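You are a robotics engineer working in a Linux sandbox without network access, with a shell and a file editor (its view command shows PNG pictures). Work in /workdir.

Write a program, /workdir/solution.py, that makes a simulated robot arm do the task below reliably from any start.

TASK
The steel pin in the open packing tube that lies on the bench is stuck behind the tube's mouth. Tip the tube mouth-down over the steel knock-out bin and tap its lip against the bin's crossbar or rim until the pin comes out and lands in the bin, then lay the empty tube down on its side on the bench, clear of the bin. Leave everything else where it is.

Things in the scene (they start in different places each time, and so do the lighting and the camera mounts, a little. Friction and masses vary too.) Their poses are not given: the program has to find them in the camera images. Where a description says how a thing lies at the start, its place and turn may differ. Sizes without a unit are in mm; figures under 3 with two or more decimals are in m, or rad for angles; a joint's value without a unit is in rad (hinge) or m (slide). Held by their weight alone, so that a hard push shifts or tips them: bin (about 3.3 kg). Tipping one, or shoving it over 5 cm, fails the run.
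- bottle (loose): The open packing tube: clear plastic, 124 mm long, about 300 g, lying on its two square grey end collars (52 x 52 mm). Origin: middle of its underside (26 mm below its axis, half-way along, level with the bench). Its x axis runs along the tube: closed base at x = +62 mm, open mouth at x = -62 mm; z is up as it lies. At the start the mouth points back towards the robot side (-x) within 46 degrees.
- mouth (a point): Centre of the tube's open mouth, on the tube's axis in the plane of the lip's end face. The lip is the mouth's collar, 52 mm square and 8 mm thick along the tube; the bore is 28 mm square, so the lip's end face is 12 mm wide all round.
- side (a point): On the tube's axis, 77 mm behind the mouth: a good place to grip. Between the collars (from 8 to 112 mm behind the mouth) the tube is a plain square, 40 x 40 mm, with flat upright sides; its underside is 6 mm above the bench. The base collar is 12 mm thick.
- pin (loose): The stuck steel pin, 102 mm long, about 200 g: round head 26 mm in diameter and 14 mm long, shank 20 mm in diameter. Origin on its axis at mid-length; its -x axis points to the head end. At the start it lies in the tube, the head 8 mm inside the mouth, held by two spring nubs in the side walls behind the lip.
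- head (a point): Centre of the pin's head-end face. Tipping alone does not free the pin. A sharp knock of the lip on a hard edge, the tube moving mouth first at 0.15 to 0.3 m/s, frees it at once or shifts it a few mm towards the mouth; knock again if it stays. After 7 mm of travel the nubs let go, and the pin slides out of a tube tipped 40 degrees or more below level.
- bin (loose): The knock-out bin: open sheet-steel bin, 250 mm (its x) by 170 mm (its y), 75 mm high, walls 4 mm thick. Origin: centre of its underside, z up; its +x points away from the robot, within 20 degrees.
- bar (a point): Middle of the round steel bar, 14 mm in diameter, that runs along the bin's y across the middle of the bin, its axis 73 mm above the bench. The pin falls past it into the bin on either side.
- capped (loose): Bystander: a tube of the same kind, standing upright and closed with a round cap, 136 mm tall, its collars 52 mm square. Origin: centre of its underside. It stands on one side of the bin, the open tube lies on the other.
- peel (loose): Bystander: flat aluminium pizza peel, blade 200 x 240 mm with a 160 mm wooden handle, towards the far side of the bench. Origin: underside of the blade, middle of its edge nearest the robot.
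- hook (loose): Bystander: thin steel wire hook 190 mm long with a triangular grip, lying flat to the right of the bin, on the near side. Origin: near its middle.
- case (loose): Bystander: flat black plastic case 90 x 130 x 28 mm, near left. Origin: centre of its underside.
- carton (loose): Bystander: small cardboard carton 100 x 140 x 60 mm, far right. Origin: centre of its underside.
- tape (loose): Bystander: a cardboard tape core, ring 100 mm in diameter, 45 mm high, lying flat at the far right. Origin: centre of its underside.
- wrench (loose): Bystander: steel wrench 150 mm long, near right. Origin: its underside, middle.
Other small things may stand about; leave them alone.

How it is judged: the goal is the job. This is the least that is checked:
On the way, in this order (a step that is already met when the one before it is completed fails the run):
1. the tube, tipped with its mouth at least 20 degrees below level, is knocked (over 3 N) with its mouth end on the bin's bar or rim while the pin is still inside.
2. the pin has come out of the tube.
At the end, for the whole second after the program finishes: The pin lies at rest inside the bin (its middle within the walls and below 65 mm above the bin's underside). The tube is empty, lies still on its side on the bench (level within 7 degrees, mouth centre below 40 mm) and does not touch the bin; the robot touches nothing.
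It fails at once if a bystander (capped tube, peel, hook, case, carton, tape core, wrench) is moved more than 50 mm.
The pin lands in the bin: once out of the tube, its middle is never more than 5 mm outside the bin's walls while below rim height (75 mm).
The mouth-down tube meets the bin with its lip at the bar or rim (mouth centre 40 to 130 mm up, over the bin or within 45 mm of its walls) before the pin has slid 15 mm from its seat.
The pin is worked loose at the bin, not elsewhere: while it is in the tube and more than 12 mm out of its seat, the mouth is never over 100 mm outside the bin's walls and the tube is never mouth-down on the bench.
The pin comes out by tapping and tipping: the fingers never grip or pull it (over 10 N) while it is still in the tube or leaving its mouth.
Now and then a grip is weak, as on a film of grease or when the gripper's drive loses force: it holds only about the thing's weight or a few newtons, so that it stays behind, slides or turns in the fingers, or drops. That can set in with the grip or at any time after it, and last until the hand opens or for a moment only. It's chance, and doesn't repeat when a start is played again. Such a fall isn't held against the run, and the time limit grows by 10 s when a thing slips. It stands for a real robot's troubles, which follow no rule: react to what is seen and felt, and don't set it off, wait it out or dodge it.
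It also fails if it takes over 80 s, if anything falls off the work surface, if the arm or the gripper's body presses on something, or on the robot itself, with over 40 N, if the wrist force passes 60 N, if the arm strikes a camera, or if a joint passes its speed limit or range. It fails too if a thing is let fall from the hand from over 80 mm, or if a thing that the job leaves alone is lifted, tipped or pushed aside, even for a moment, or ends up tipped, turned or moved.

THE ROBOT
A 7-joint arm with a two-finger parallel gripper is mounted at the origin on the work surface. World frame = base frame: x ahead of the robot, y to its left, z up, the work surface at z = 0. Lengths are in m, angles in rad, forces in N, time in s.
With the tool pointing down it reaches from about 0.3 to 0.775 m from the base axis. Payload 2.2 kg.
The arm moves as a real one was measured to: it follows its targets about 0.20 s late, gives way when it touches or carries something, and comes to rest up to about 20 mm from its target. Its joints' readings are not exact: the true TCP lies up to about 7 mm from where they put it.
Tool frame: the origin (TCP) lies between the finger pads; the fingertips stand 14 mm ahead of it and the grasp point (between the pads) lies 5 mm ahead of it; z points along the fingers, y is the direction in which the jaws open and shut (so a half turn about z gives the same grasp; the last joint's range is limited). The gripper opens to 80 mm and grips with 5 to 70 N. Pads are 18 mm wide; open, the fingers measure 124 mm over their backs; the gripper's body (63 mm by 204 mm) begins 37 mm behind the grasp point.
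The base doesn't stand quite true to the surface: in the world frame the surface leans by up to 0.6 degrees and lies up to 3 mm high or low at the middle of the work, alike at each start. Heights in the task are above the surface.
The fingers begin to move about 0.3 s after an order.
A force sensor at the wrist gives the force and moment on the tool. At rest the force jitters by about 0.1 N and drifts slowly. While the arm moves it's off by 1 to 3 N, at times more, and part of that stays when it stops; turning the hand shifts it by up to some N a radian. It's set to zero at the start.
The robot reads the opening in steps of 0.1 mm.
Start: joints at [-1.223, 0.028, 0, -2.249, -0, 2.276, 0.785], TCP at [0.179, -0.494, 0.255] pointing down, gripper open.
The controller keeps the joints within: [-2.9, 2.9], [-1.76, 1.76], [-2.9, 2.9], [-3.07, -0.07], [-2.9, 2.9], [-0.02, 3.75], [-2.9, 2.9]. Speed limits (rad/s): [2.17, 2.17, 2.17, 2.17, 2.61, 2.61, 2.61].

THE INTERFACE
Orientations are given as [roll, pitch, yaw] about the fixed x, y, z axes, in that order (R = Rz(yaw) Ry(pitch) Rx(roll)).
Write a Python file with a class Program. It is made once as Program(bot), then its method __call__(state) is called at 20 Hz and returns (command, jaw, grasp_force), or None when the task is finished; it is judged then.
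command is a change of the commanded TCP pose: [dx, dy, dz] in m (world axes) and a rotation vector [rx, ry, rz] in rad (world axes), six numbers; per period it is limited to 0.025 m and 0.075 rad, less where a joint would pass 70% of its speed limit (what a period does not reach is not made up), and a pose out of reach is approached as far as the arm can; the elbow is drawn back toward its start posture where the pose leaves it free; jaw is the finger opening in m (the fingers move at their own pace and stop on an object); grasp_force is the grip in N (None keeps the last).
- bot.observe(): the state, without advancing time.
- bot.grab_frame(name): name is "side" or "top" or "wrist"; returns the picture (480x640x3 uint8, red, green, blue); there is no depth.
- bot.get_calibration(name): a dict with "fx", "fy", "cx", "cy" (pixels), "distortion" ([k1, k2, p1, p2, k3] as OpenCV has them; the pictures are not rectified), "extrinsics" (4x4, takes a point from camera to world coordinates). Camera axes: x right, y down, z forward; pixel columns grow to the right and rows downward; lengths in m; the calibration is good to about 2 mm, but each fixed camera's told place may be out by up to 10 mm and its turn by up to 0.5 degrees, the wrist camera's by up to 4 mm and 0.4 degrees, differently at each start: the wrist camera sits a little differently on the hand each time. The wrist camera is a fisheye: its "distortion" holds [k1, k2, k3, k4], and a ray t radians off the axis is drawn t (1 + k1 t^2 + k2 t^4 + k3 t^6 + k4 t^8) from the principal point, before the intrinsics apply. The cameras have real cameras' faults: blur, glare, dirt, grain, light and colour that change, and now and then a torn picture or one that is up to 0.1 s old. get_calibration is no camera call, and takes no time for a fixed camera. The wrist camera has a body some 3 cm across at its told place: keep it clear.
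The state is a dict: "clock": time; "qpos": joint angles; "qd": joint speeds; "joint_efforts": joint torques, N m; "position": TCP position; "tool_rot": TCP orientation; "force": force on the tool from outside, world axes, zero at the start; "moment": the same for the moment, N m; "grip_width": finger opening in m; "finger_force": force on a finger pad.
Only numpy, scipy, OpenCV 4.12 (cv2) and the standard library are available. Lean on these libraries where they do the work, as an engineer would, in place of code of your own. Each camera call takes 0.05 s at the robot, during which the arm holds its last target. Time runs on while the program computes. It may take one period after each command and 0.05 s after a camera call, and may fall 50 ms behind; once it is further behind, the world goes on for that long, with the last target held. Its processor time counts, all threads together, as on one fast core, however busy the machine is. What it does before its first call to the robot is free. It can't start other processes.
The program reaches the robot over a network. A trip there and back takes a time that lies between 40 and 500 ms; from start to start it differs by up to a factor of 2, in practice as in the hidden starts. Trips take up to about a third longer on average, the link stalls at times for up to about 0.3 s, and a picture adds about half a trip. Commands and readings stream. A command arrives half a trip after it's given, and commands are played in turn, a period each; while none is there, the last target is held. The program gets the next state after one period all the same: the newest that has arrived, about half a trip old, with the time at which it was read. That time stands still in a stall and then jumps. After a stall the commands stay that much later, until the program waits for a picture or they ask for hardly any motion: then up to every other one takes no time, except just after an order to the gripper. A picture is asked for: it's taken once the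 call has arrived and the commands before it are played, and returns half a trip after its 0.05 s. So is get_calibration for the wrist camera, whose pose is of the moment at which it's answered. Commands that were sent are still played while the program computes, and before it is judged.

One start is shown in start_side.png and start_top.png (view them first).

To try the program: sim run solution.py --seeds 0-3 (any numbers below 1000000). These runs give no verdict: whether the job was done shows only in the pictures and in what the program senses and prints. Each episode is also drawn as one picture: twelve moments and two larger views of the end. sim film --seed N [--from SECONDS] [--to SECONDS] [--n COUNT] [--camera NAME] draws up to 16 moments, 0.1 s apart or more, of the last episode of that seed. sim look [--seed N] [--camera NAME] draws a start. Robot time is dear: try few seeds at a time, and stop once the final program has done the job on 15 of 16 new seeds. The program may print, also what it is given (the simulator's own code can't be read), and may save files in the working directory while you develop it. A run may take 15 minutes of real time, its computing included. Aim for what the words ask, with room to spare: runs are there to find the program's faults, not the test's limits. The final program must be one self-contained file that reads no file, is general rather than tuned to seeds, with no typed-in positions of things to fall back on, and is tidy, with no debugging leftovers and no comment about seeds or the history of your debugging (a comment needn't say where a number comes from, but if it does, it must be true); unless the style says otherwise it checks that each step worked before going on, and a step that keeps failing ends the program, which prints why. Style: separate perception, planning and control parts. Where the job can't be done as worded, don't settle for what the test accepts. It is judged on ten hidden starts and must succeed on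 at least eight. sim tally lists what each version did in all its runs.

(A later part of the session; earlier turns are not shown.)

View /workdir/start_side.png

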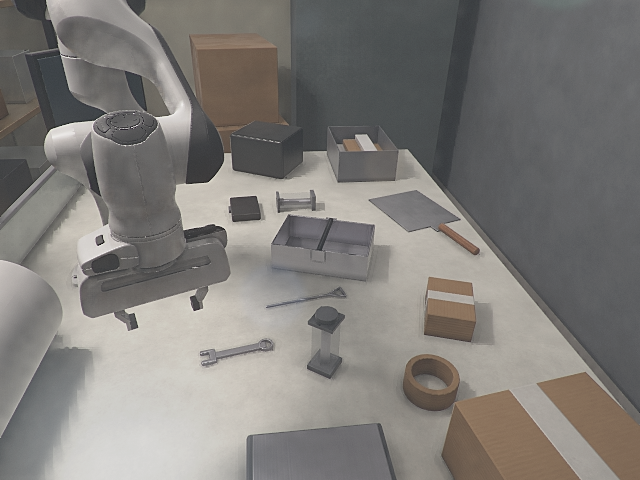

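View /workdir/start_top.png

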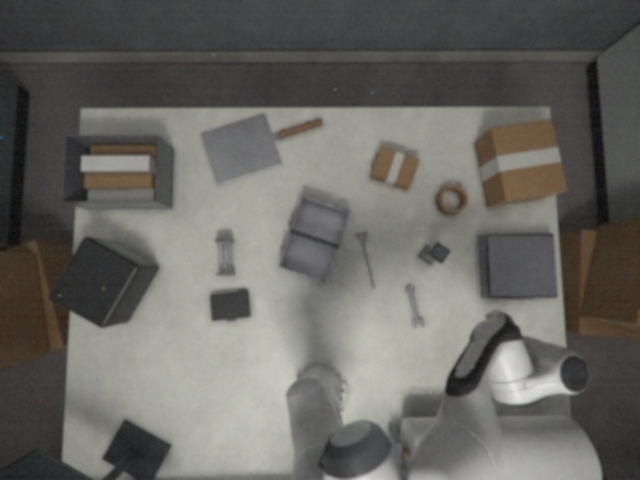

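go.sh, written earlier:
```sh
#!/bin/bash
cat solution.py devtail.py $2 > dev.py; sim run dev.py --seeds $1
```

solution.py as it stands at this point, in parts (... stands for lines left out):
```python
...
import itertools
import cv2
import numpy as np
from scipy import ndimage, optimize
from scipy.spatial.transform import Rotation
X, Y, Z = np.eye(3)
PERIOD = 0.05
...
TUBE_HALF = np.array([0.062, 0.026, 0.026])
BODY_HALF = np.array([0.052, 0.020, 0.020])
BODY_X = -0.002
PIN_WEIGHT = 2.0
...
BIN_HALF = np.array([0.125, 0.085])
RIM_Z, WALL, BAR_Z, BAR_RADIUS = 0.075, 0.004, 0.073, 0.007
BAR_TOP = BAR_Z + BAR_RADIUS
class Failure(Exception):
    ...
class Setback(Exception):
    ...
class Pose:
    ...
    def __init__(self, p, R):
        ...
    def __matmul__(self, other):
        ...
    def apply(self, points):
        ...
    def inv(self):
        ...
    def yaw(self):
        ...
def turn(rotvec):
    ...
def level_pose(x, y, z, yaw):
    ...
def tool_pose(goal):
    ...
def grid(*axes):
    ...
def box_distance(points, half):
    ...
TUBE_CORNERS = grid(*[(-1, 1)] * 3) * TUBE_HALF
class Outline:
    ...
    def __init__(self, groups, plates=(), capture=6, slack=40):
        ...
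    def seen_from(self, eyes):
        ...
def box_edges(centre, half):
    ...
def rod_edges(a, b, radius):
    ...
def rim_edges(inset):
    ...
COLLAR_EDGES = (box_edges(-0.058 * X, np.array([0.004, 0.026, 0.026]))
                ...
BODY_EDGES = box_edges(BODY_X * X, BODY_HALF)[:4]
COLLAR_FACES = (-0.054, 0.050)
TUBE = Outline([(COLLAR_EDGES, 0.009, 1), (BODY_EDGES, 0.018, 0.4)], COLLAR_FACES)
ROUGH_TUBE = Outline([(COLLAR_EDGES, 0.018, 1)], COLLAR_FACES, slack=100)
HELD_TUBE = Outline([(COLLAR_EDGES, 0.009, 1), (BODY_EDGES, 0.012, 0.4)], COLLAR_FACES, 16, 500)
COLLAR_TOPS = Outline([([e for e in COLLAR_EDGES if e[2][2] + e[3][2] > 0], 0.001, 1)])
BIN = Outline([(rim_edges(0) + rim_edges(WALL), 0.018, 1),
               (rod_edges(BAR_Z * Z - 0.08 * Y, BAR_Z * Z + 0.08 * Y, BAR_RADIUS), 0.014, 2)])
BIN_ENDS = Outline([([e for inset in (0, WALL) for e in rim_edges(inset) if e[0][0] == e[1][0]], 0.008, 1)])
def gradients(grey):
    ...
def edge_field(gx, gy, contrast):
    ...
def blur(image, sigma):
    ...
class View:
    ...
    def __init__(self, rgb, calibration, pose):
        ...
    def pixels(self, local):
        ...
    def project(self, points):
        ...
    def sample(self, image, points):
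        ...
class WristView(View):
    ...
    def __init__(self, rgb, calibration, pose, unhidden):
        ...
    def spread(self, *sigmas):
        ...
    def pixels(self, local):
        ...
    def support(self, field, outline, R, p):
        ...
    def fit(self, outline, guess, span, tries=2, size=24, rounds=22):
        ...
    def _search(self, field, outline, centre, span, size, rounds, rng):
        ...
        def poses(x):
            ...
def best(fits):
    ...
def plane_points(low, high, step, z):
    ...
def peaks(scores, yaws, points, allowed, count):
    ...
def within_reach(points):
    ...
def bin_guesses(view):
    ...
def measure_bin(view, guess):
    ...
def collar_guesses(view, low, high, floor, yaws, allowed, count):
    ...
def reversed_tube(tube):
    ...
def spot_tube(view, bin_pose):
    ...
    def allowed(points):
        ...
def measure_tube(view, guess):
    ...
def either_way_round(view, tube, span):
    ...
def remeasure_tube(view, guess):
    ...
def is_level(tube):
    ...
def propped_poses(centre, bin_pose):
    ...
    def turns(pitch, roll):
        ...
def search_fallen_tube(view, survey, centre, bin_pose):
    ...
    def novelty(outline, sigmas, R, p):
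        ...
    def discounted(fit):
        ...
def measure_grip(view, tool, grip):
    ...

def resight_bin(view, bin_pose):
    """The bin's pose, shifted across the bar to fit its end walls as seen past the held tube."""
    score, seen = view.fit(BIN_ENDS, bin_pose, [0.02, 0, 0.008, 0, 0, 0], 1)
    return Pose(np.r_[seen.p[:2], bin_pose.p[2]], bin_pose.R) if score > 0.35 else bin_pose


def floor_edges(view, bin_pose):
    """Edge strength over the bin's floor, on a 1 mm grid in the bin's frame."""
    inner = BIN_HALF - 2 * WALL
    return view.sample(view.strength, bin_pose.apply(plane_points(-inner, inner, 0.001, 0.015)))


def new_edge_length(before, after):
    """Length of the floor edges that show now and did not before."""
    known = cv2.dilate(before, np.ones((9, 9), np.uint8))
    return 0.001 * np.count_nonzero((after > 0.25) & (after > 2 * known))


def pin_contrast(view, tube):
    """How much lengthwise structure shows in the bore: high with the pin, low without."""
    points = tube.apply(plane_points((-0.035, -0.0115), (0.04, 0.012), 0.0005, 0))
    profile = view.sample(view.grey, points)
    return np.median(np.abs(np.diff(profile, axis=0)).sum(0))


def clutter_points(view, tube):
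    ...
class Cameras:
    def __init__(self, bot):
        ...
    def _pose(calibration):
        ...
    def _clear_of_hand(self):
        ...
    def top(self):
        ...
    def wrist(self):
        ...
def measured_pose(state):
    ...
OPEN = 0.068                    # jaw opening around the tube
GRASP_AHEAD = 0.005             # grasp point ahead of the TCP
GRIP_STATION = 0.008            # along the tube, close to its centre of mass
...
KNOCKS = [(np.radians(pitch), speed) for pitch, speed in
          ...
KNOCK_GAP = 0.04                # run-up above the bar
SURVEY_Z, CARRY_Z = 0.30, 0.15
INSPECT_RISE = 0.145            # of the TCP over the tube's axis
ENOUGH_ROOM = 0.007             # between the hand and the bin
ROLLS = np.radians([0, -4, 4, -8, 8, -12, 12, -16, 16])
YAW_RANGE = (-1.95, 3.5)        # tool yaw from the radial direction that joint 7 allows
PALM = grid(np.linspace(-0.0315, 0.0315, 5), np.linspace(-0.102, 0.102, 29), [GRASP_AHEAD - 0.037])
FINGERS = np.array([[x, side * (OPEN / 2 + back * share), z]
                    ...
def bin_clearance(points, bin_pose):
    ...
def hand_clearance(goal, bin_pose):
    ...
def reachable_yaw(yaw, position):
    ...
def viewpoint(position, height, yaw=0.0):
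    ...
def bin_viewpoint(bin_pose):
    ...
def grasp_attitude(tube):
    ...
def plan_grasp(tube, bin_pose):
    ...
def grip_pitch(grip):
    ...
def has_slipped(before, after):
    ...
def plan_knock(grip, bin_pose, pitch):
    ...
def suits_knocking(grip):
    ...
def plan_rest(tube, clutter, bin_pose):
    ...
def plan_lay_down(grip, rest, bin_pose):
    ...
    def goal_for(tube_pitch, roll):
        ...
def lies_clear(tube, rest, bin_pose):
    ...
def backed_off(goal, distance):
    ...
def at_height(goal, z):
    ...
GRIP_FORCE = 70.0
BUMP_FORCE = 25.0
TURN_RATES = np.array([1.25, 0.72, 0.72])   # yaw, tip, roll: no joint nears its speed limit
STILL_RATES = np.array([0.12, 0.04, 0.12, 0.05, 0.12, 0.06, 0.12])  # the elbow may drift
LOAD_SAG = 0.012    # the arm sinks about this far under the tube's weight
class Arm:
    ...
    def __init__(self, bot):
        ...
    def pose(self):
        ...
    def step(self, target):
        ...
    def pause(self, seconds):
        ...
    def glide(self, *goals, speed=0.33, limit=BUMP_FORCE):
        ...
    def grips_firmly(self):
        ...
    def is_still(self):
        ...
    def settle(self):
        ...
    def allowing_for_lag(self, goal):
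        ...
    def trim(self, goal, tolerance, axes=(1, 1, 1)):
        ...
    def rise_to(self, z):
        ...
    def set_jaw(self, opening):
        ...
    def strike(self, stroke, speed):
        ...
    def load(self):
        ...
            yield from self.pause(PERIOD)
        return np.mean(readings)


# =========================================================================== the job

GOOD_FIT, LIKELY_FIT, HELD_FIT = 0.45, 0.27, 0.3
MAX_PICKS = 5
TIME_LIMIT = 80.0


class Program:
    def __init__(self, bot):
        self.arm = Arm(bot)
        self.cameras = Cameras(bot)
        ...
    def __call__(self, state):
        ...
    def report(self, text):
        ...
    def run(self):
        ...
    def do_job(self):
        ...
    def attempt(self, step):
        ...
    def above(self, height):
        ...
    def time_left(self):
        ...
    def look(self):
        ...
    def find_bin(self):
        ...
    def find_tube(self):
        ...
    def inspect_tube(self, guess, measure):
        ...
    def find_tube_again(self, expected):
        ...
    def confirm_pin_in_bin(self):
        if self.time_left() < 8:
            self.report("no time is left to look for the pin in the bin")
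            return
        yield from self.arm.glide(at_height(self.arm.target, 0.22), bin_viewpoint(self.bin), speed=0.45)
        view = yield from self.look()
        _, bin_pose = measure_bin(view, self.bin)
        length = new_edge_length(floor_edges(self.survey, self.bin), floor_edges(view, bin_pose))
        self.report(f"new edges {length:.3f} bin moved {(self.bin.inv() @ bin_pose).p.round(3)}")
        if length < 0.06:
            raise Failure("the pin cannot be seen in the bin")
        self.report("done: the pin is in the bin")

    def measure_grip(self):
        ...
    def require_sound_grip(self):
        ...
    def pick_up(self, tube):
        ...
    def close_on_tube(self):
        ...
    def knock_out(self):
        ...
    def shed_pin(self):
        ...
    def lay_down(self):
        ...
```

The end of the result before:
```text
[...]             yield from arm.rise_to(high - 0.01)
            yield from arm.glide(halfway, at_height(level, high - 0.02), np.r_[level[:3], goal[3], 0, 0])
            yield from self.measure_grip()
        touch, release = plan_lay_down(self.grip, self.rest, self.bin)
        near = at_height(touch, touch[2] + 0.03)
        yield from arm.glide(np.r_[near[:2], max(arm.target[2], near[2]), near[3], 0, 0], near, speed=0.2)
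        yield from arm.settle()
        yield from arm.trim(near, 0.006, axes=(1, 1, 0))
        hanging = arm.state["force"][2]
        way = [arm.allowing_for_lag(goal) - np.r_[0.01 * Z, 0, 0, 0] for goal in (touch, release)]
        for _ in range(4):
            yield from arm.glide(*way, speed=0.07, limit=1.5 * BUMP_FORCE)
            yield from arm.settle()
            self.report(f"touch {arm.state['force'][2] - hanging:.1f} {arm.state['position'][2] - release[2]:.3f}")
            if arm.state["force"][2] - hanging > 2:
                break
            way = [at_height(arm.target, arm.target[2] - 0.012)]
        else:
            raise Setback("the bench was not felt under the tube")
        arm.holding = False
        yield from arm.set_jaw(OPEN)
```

```bash
cd /workdir && cp solution.py solution_dbg.py && sed -i -E '/self\.report\(f"(spot |inspect |fallen |grip \{|closer |goal |touch |new edges)/d' solution.py && diff solution_dbg.py solution.py; tail -8 solution.py; grep -n "print(" solution.py; awk 'length>120{print FILENAME": "FNR": "length}' solution.py; python3 -m pyflakes solution.py 2>&1 | head; for n in $(grep -oE "^[A-Z_]+( ?,? ?[A-Z_]+)* =" solution.py | tr -d '=' | tr ',' ' ') $(grep -oE "def [a-z_]+" solution.py | cut -c5-); do c=$(grep -cw $n solution.py); [ $c -lt 2 ] && echo unused $n; done; cat ends.py; sim tally | tail -30
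```

```text
900d899
<             self.report(f"spot {score:.2f} {guess.p.round(3)}")
915d913
<             self.report(f"inspect {score:.2f} {tube.p.round(3)} {tube.R[:, 0].round(2)}")
936d933
<             self.report(f"fallen {score:.2f} {guess.p.round(3)}")
951d947
<         self.report(f"new edges {length:.3f} bin moved {(self.bin.inv() @ bin_pose).p.round(3)}")
961d956
<             self.report(f"grip {score:.2f} {grip.p.round(3)} {np.degrees(grip_pitch(grip)):.0f} roll {np.degrees(grip.R[2, 1]):.0f}")
983d977
<         self.report(f"closer {score:.2f} {closer.p.round(3)}")
990d983
<         self.report(f"goal {goal.round(3)} off {(tool_pose(goal).inv().apply(arm.pose.p) * 1000).round(1)} f {arm.state['force'][2] - free:.1f}")
1071d1063
<             self.report(f"touch {arm.state['force'][2] - hanging:.1f} {arm.state['position'][2] - release[2]:.3f}")
            yield from arm.settle()
            if arm.state["force"][2] - hanging > 2:
                break
            way = [at_height(arm.target, arm.target[2] - 0.012)]
        else:
            raise Setback("the bench was not felt under the tube")
        arm.holding = False
        yield from arm.set_jaw(OPEN)
815:        print(f"{self.arm.state['clock']:5.1f} s: {text}")
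unused __matmul__
unused __call__
import cv2,numpy as np,sys,glob,os
out=[]
for s in sys.argv[1:]:
    f=max(glob.glob(f'pics/film_*_{s}.png'),key=os.path.getmtime);i=cv2.imread(f)[675+90:675+330,600+130:600+470].astype(np.float32)
    i=np.clip(i*220/np.percentile(i,90),0,255).astype(np.uint8)
    out.append(cv2.putText(cv2.resize(i,None,fx=1.45,fy=1.45,interpolation=cv2.INTER_CUBIC),s,(5,25),0,.9,(0,0,255),2))
out+=[0*out[0]]*(-len(out)%4)
cv2.imwrite('e.png',np.vstack([np.hstack(out[k:k+4]) for k in range(0,len(out),4)]))
versions 1-5: 13 runs
version 6, dev.py: 4 runs, on seeds 5-6,9-10; peak wrist force 21 N, highest fall 50 mm, largest shift of a thing to be left alone 0 mm
version 7, dev.py: 2 runs, on seeds 5,10; peak wrist force 7 N, highest fall 70 mm, largest shift of a thing to be left alone 0 mm
version 8, dev.py: 4 runs, on seeds 5,10-12; peak wrist force 24 N, highest fall 42 mm, largest shift of a thing to be left alone 0 mm
version 9, dev.py: 1 runs, on seeds 14; peak wrist force 24 N, highest fall 33 mm, largest shift of a thing to be left alone 0 mm
version 10, dev.py: 1 runs, on seeds 15; peak wrist force 8 N, highest fall 29 mm, largest shift of a thing to be left alone 0 mm
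version 11, dev.py: 1 runs, on seeds 18; peak wrist force 6 N, highest fall 21 mm, largest shift of a thing to be left alone 0 mm
version 12, dev.py: 1 runs, on seeds 19; peak wrist force 7 N, highest fall 28 mm, largest shift of a thing to be left alone 0 mm
version 13, dev.py: 2 runs, on seeds 20-21; peak wrist force 7 N, highest fall 31 mm, largest shift of a thing to be left alone 0 mm
version 14, dev.py: 1 runs, on seeds 22; peak wrist force 7 N, highest fall 49 mm, largest shift of a thing to be left alone 0 mm
version 15, dev.py: 1 runs, on seeds 15; peak wrist force 20 N, highest fall 33 mm, largest shift of a thing to be left alone 0 mm
version 16, dev.py: 1 runs, on seeds 23; peak wrist force 20 N, highest fall 44 mm, largest shift of a thing to be left alone 0 mm
version 17, dev.py: 1 runs, on seeds 24; peak wrist force 23 N, highest fall 45 mm, largest shift of a thing to be left alone 0 mm
The program as it stands hasn't run.
```

```bash
cd /workdir && sim run solution.py --seeds 100-103 2>&1 | tail -70
```

```text
seed 100: ran (39.03 s, 2.21 s of it while the program computed)
  peaks (forces smoothed over 0.04 s; joint_speed as a share of its limit): {'wrist_N': 21.84, 'joint_speed': 0.55}
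  printed:
      3.6 s: bin at [0.507 0.021 0.005] (fit 0.70)
      6.9 s: tube at [0.596 0.343 0.026] (fit 0.63)
     20.1 s: knock 1: about 27 N, load down by 0.1 N
     22.5 s: knock 2: about 28 N, load down by 1.9 N
     34.8 s: tube at [0.585 0.34  0.026] (fit 0.63)
     34.8 s: the tube is empty (contrast 0.05)
     37.4 s: done: the pin is in the bin
seed 101: ran (36.68 s, 2.21 s of it while the program computed)
  peaks (forces smoothed over 0.04 s; joint_speed as a share of its limit): {'wrist_N': 23.46, 'joint_speed': 0.45}
  printed:
      3.5 s: bin at [0.592 0.034 0.004] (fit 0.68)
      6.8 s: tube at [ 0.584 -0.327  0.033] (fit 0.69)
     19.6 s: knock 1: about 29 N, load down by 1.7 N
     32.5 s: tube at [ 0.577 -0.334  0.033] (fit 0.69)
     32.5 s: the tube is empty (contrast 0.06)
     35.1 s: stopping: the pin cannot be seen in the bin
seed 102: ran (39.78 s, 2.24 s of it while the program computed)
  peaks (forces smoothed over 0.04 s; joint_speed as a share of its limit): {'wrist_N': 21.55, 'joint_speed': 0.46}
  printed:
      3.5 s: bin at [0.482 0.018 0.001] (fit 0.71)
      6.8 s: tube at [ 0.537 -0.317  0.029] (fit 0.63)
     20.4 s: knock 1: about 39 N, load down by 0.1 N
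     22.6 s: knock 2: about 28 N, load down by 1.8 N
     35.6 s: tube at [ 0.543 -0.327  0.028] (fit 0.66)
     35.6 s: the tube is empty (contrast 0.07)
     38.2 s: done: the pin is in the bin
seed 103: ran (36.03 s, 2.17 s of it while the program computed)
  peaks (forces smoothed over 0.04 s; joint_speed as a share of its limit): {'wrist_N': 23.0, 'joint_speed': 0.57}
  printed:
      3.4 s: bin at [ 0.628 -0.138  0.005] (fit 0.67)
      6.4 s: tube at [0.472 0.168 0.029] (fit 0.60)
     19.1 s: knock 1: about 45 N, load down by 2.4 N
     31.9 s: tube at [0.462 0.175 0.029] (fit 0.68)
     31.9 s: the tube is empty (contrast 0.13)
     34.5 s: done: the pin is in the bin
seed 100 drawn, picture: /workdir/pics/film_37_100.png
seed 101 drawn, picture: /workdir/pics/film_37_101.png
seed 102 drawn, picture: /workdir/pics/film_37_102.png
seed 103 drawn, picture: /workdir/pics/film_37_103.png
4 run
```

View /workdir/pics/film_37_101.png

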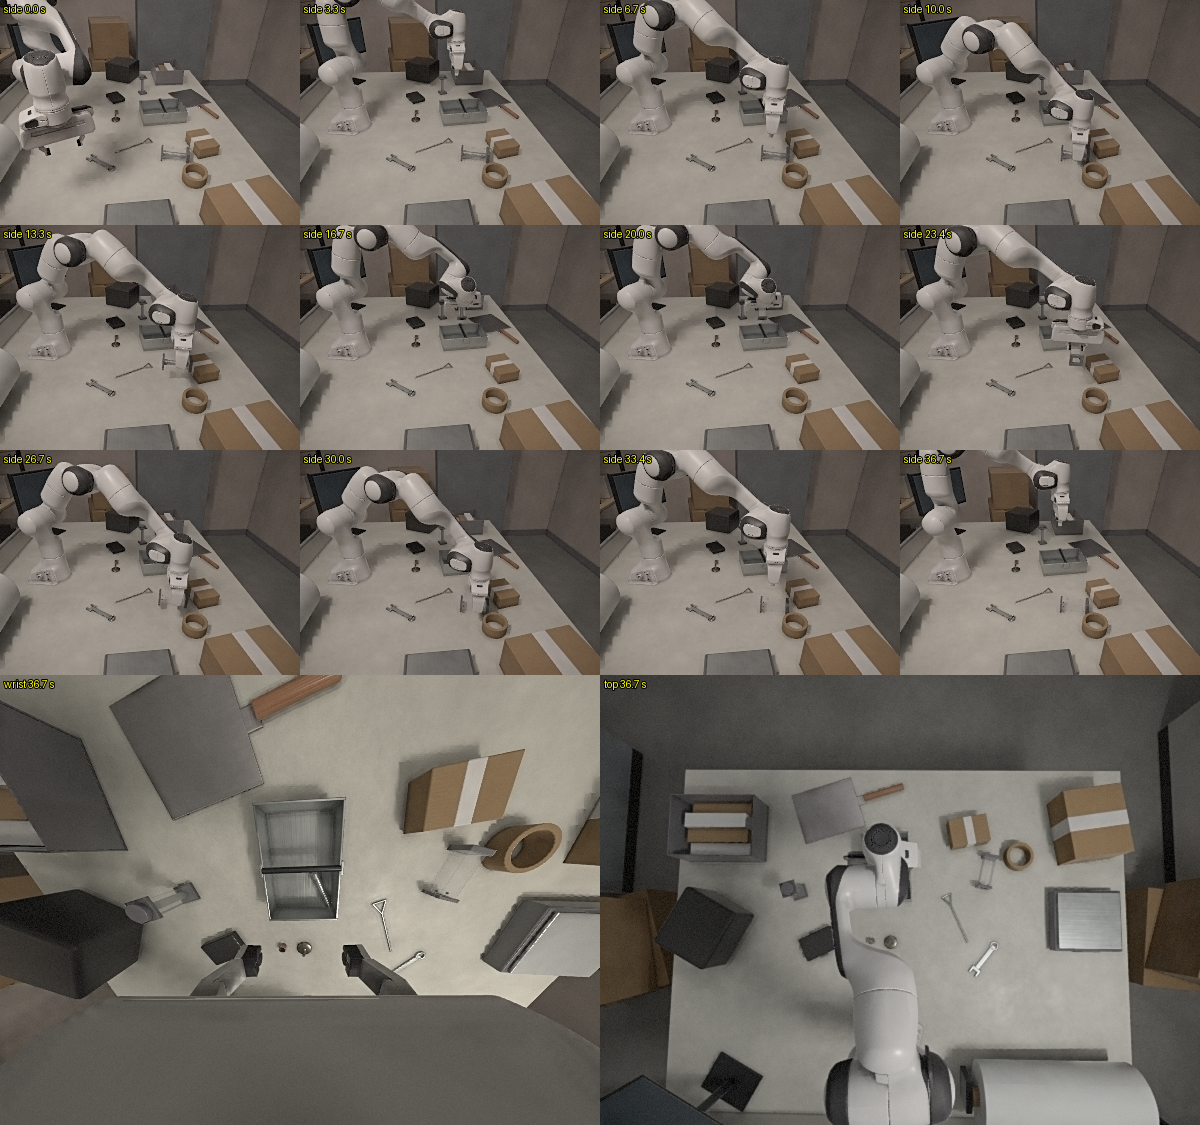

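```bash
cd /workdir && cat go.sh devtail.py vr.py; sed -n 1,60p off.py; ls data | tail -50
```

```bash
cd /workdir && python3 -c "
import cv2
i=cv2.imread('pics/film_37_101.png')[780:940,220:380]
cv2.imwrite('z.png',cv2.resize(i,None,fx=5,fy=5,interpolation=cv2.INTER_CUBIC))"
```

View /workdir/z.png

```text
#!/bin/bash
cat solution.py devtail.py $2 > dev.py; sim run dev.py --seeds $1


# ---- development wrapper
import pickle as _pk
_P = Program
FAULT = None
class Program(_P):
    def __init__(s, bot):
        s.log = []; s.pics = []; s.msgs=[]; s.t_f=None
        g = bot.grab_frame
        class B:
            def __getattr__(b, n): return getattr(bot, n)
            def grab_frame(b, n):
                im = g(n); s.pics.append((n, im, bot.observe(), len(s.msgs))); return im
        super().__init__(B())
        s.cal = {n: bot.get_calibration(n) for n in ('top',)}; s.cal['wrist'] = s.cameras.lens
    def report(s, t):
        s.msgs.append(str(t)); super().report(t)
    def __call__(s, st):
        try:
            c = super().__call__(st)
        except Exception:
            import traceback; print(traceback.format_exc()); c = None
        if c is not None and FAULT: c = FAULT(s, st, c)
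        if st['clock'] > 88: c = None
        s.log.append((st, s.arm.target))
        if c is None or (st['clock'] > 78 and not s.t_f == 'x' and not setattr(s, 't_f', 'x')):
            tag = '%.0f_%.0f' % tuple(s.bin.p[:2] * 1000); print('tag', tag)
            m = s.cameras.mount
            _pk.dump(dict(log=s.log, pics=s.pics, msgs=s.msgs, cal=s.cal, mount=(m.p, m.R), bin=(s.bin.p, s.bin.R), rest=s.rest and (s.rest.p, s.rest.R)), open(f'/workdir/data/r_{tag}.pkl', 'wb'))
        return c
from off import *
d=pickle.load(open(f'data/r_{sys.argv[1]}.pkl','rb'))
ims=[cv2.putText(show(im),'%d %.1f '%(i,st['clock'])+d['msgs'][min(k,len(d['msgs'])-1)][:30],(5,22),0,.7,(0,0,255),2) for i,(n,im,st,k) in enumerate(d['pics']) if n=='wrist']
if len(sys.argv)>2: ims=[ims[int(i)-1] for i in sys.argv[2:]]
ims=[cv2.resize(i,(480,360),interpolation=cv2.INTER_AREA) for i in ims];ims+=[0*ims[0]]*(-len(ims)%4)
cv2.imwrite('m.png',np.vstack([np.hstack(ims[i:i+4]) for i in range(0,len(ims),4)]))
import pickle,glob,time,sys
from solution import *
import solution as S
np.set_printoptions(precision=3,suppress=True,linewidth=250)
_d=pickle.load(open('data/p1_598_36.pkl','rb'))[1][2]
class _B:
    def get_calibration(s,n): return _d[2]
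    def observe(s): return _d[3]
CAM=Cameras(_B())
def wv(im,st): return WristView(im,CAM.lens,measured_pose(st)@CAM.mount,CAM.unhidden)
def show(im):
    im=im.astype(np.float32); return np.clip(im*200/np.percentile(im,95),0,255).astype(np.uint8)[...,::-1].copy()
def draw(img,v,o,p,col=(0,0,255)):
    P,seen=o.seen_from(p.inv().apply(v.pose.p)[None]);P=P.reshape(-1,3)[seen[0]>.3]
    for u in v.project(p.apply(P)): cv2.circle(img,tuple(u.round().astype(int).tolist()),1,col,-1)
    return img
p1_446_-28.pkl
p1_530_-4.pkl
p1_598_36.pkl
p1_658_-84.pkl
p2_598_36.pkl
p2_658_-84.pkl
r_489_-3.pkl
r_508_48.pkl
r_515_-13.pkl
r_557_133.pkl
r_564_120.pkl
r_597_-51.pkl
r_598_51.pkl
r_601_-32.pkl
r_605_59.pkl
r_606_-87.pkl
r_610_9.pkl
r_613_-38.pkl
r_639_30.pkl
r_647_-33.pkl
r_655_-62.pkl
r_662_37.pkl
r_667_23.pkl
s0_1799213805.681.pkl
s0_1799213806.688.pkl
```

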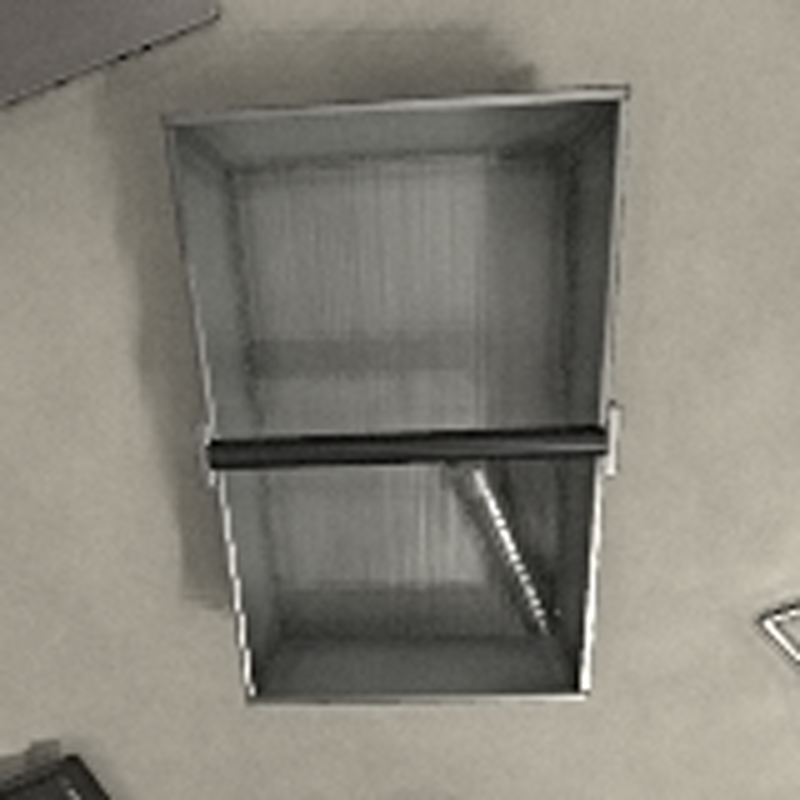

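```bash
cd /workdir && ./go.sh 101 | tail -14
```

```text
seed 101: ran (37.42 s, 2.08 s of it while the program computed)
  peaks (forces smoothed over 0.04 s; joint_speed as a share of its limit): {'wrist_N': 22.98, 'joint_speed': 0.45}
  printed:
      3.5 s: bin at [0.592 0.034 0.004] (fit 0.68)
      6.7 s: tube at [ 0.584 -0.327  0.034] (fit 0.69)
     20.3 s: knock 1: about 35 N, load down by 1.7 N
     33.3 s: tube at [ 0.577 -0.334  0.032] (fit 0.68)
     33.3 s: the tube is empty (contrast 0.07)
     35.9 s: stopping: the pin cannot be seen in the bin
    tag 592_34
seed 101 drawn, picture: /workdir/pics/film_38_101.png
1 run
```

```bash
cd /workdir && cat > fl.py <<'E'
from off import *
rows=[]
for f in sorted(glob.glob('data/r_*.pkl')):
    d=pickle.load(open(f,'rb'))
    if not any('pin is in the bin' in m or 'cannot be seen in the bin' in m for m in d['msgs']): continue
    W=[p for p in d['pics'] if p[0]=='wrist']
    mount=Pose(*d['mount']); B=Pose(*d['bin'])
    vs=[WristView(p[1],d['cal']['wrist'],measured_pose(p[2])@mount,CAM.unhidden) for p in (W[0],W[-1])]
    sc,b2=measure_bin(vs[1],B)
    e0,e1=floor_edges(vs[0],B),floor_edges(vs[1],b2)
    print(f,round(sc,2),new_edge_length(e0,e1),new_edge_length(e1,e0))
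    inner=BIN_HALF-2*WALL;P=plane_points(-inner,inner,0.001,0.015)
    g0,g1=vs[0].sample(vs[0].grey,B.apply(P)),vs[1].sample(vs[1].grey,b2.apply(P))
    n=lambda g:np.clip((g-g.mean())*200+128,0,255)
    rows.append(np.hstack([n(g0),n(g1),e0*255,e1*255,n(g1-g0)]))
cv2.imwrite('z.png',np.vstack(rows).astype(np.uint8))
E
python3 fl.py
```

View /workdir/z.png

```text
data/r_557_133.pkl 0.68 0.591 0.027
data/r_592_34.pkl 0.67 0.03 0.036000000000000004
data/r_605_59.pkl 0.66 0.505 0.068
data/r_662_37.pkl 0.69 0.921 0.018000000000000002
data/r_667_23.pkl 0.63 0.7020000000000001 0.067
```

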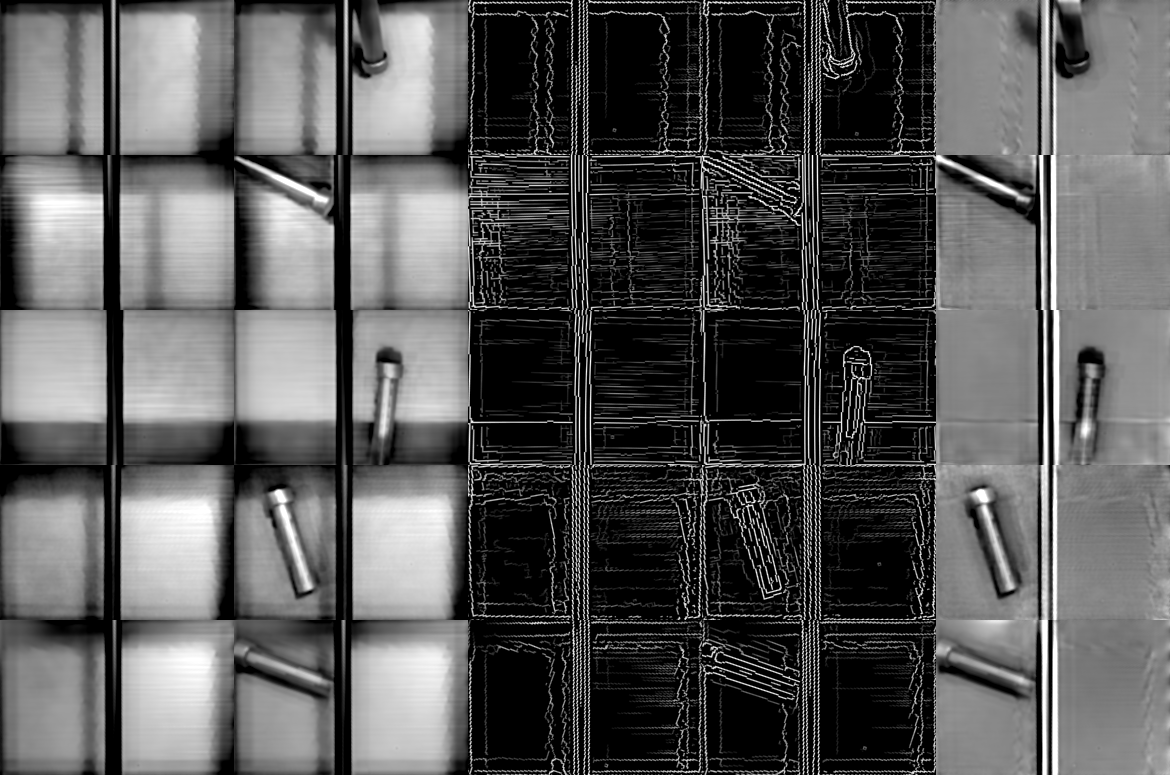

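```bash
cd /workdir && python3 - <<'E'
s=open('solution.py').read()
a=s.index('def floor_edges'); b=s.index('def pin_contrast')
s=s[:a]+'''def floor_picture(view, bin_pose):
    """Log brightness of the bin's floor, on a 1 mm grid in the bin's frame."""
    inner = BIN_HALF - 2 * WALL
    return view.sample(view.grey, bin_pose.apply(plane_points(-inner, inner, 0.001, 0.015)))


def changed_area(before, after):
    """Area over which two floor pictures differ, apart from bands like the bar that span the bin."""
    change = after - before
    change -= np.median(change, axis=0)
    return 1e-6 * np.count_nonzero(ndimage.binary_opening(np.abs(change) > 0.2, np.ones((4, 4))))


'''+s[b:]
s=s.replace('''        length = new_edge_length(floor_edges(self.survey, self.bin), floor_edges(view, bin_pose))
        if length < 0.06:
''','''        if changed_area(floor_picture(self.survey, self.bin), floor_picture(view, bin_pose)) < PIN_SEEN_AREA:
''').replace('''MAX_PICKS = 5
''','''PIN_SEEN_AREA = 3e-4    # a seventh of the pin's outline
MAX_PICKS = 5
''')
open('solution.py','w').write(s)
E
cat > fl.py <<'E'
from off import *
for f in sorted(glob.glob('data/r_*.pkl')):
    d=pickle.load(open(f,'rb'))
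    if not any('pin is in the bin' in m or 'cannot be seen in the bin' in m for m in d['msgs']): continue
    W=[p for p in d['pics'] if p[0]=='wrist']
    mount=Pose(*d['mount']); B=Pose(*d['bin'])
    vs=[WristView(p[1],d['cal']['wrist'],measured_pose(p[2])@mount,CAM.unhidden) for p in (W[0],W[-1])]
    sc,b2=measure_bin(vs[1],B)
    a,b=floor_picture(vs[0],B),floor_picture(vs[1],b2)
    print(f,[round(1e6*changed_area(a[:,k],b[:,k])) for k in (slice(None),slice(0,110),slice(110,None))])
E
python3 fl.py; grep -n "strength" solution.py
```

```text
data/r_557_133.pkl [2618, 640, 1978]
data/r_592_34.pkl [3702, 3526, 0]
data/r_605_59.pkl [1759, 68, 1691]
data/r_662_37.pkl [2844, 2788, 56]
data/r_667_23.pkl [3049, 2657, 392]
205:        self.strength = np.linalg.norm(field, axis=2)
455:    """Bench positions (n, 2) and strengths of the edges seen around a lying tube."""
457:    own = np.zeros_like(view.strength)
459:    strength = view.sample(blur(view.strength ** 2 * (1 - own), 1), points)
460:    return points[strength > 0.05][:, :2], strength[strength > 0.05]
618:    positions, strengths = clutter
623:        crowding = strengths @ np.clip(1 - gaps / 0.018, 0, 1.5)
```

```bash
cd /workdir && sed -i 's/^PIN_SEEN_AREA = 3e-4    # a seventh/PIN_SEEN_AREA = 7e-4    # a third/' solution.py && grep -n PIN_SEEN solution.py && md5sum solution.py && sim run solution.py --seeds 104-107 2>&1 | tail -70
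```

```text
796:PIN_SEEN_AREA = 7e-4    # a third of the pin's outline
949:        if changed_area(floor_picture(self.survey, self.bin), floor_picture(view, bin_pose)) < PIN_SEEN_AREA:
073c6bac88ffe20ed979c86f9d045641  solution.py
seed 104: ran (43.38 s, 2.26 s of it while the program computed)
  peaks (forces smoothed over 0.04 s; joint_speed as a share of its limit): {'wrist_N': 22.34, 'joint_speed': 0.61}
  printed:
      3.8 s: bin at [ 0.658 -0.084  0.006] (fit 0.66)
      7.7 s: tube at [0.504 0.451 0.024] (fit 0.57)
     21.1 s: knock 1: about 27 N, load down by 0.1 N
     24.6 s: knock 2: about 28 N, load down by 2.0 N
     38.4 s: tube at [0.494 0.452 0.026] (fit 0.69)
     38.4 s: the tube is empty (contrast 0.07)
     41.8 s: done: the pin is in the bin
seed 105: ran (40.36 s, 2.26 s of it while the program computed)
  peaks (forces smoothed over 0.04 s; joint_speed as a share of its limit): {'wrist_N': 23.79, 'joint_speed': 0.45}
  printed:
      3.7 s: bin at [ 0.65  -0.047  0.004] (fit 0.66)
      6.8 s: tube at [ 0.56  -0.334  0.032] (fit 0.61)
     19.8 s: knock 1: about 52 N, load down by 0.0 N
     23.3 s: knock 2: about 34 N, load down by 1.6 N
     36.3 s: tube at [ 0.561 -0.33   0.032] (fit 0.65)
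     36.3 s: the tube is empty (contrast 0.11)
     38.8 s: done: the pin is in the bin
seed 106: ran (38.87 s, 2.15 s of it while the program computed)
  peaks (forces smoothed over 0.04 s; joint_speed as a share of its limit): {'wrist_N': 20.29, 'joint_speed': 0.56}
  printed:
      4.1 s: bin at [0.548 0.006 0.005] (fit 0.68)
      7.1 s: tube at [0.543 0.281 0.027] (fit 0.68)
     21.3 s: knock 1: about 38 N, load down by 2.1 N
     34.8 s: tube at [0.541 0.296 0.027] (fit 0.69)
     34.8 s: the tube is empty (contrast 0.05)
     37.3 s: done: the pin is in the bin
seed 107: ran (34.87 s, 2.2 s of it while the program computed)
  peaks (forces smoothed over 0.04 s; joint_speed as a share of its limit): {'wrist_N': 23.64, 'joint_speed': 0.63}
  printed:
      3.6 s: bin at [0.514 0.084 0.003] (fit 0.61)
      7.1 s: tube at [ 0.387 -0.307  0.032] (fit 0.67)
     18.8 s: knock 1: about 37 N, load down by 1.8 N
     30.6 s: tube at [ 0.38  -0.308  0.032] (fit 0.62)
     30.6 s: the tube is empty (contrast 0.06)
     33.3 s: done: the pin is in the bin
seed 104 drawn, picture: /workdir/pics/film_42_104.png
seed 105 drawn, picture: /workdir/pics/film_42_105.png
seed 106 drawn, picture: /workdir/pics/film_42_106.png
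seed 107 drawn, picture: /workdir/pics/film_42_107.png
4 run
```

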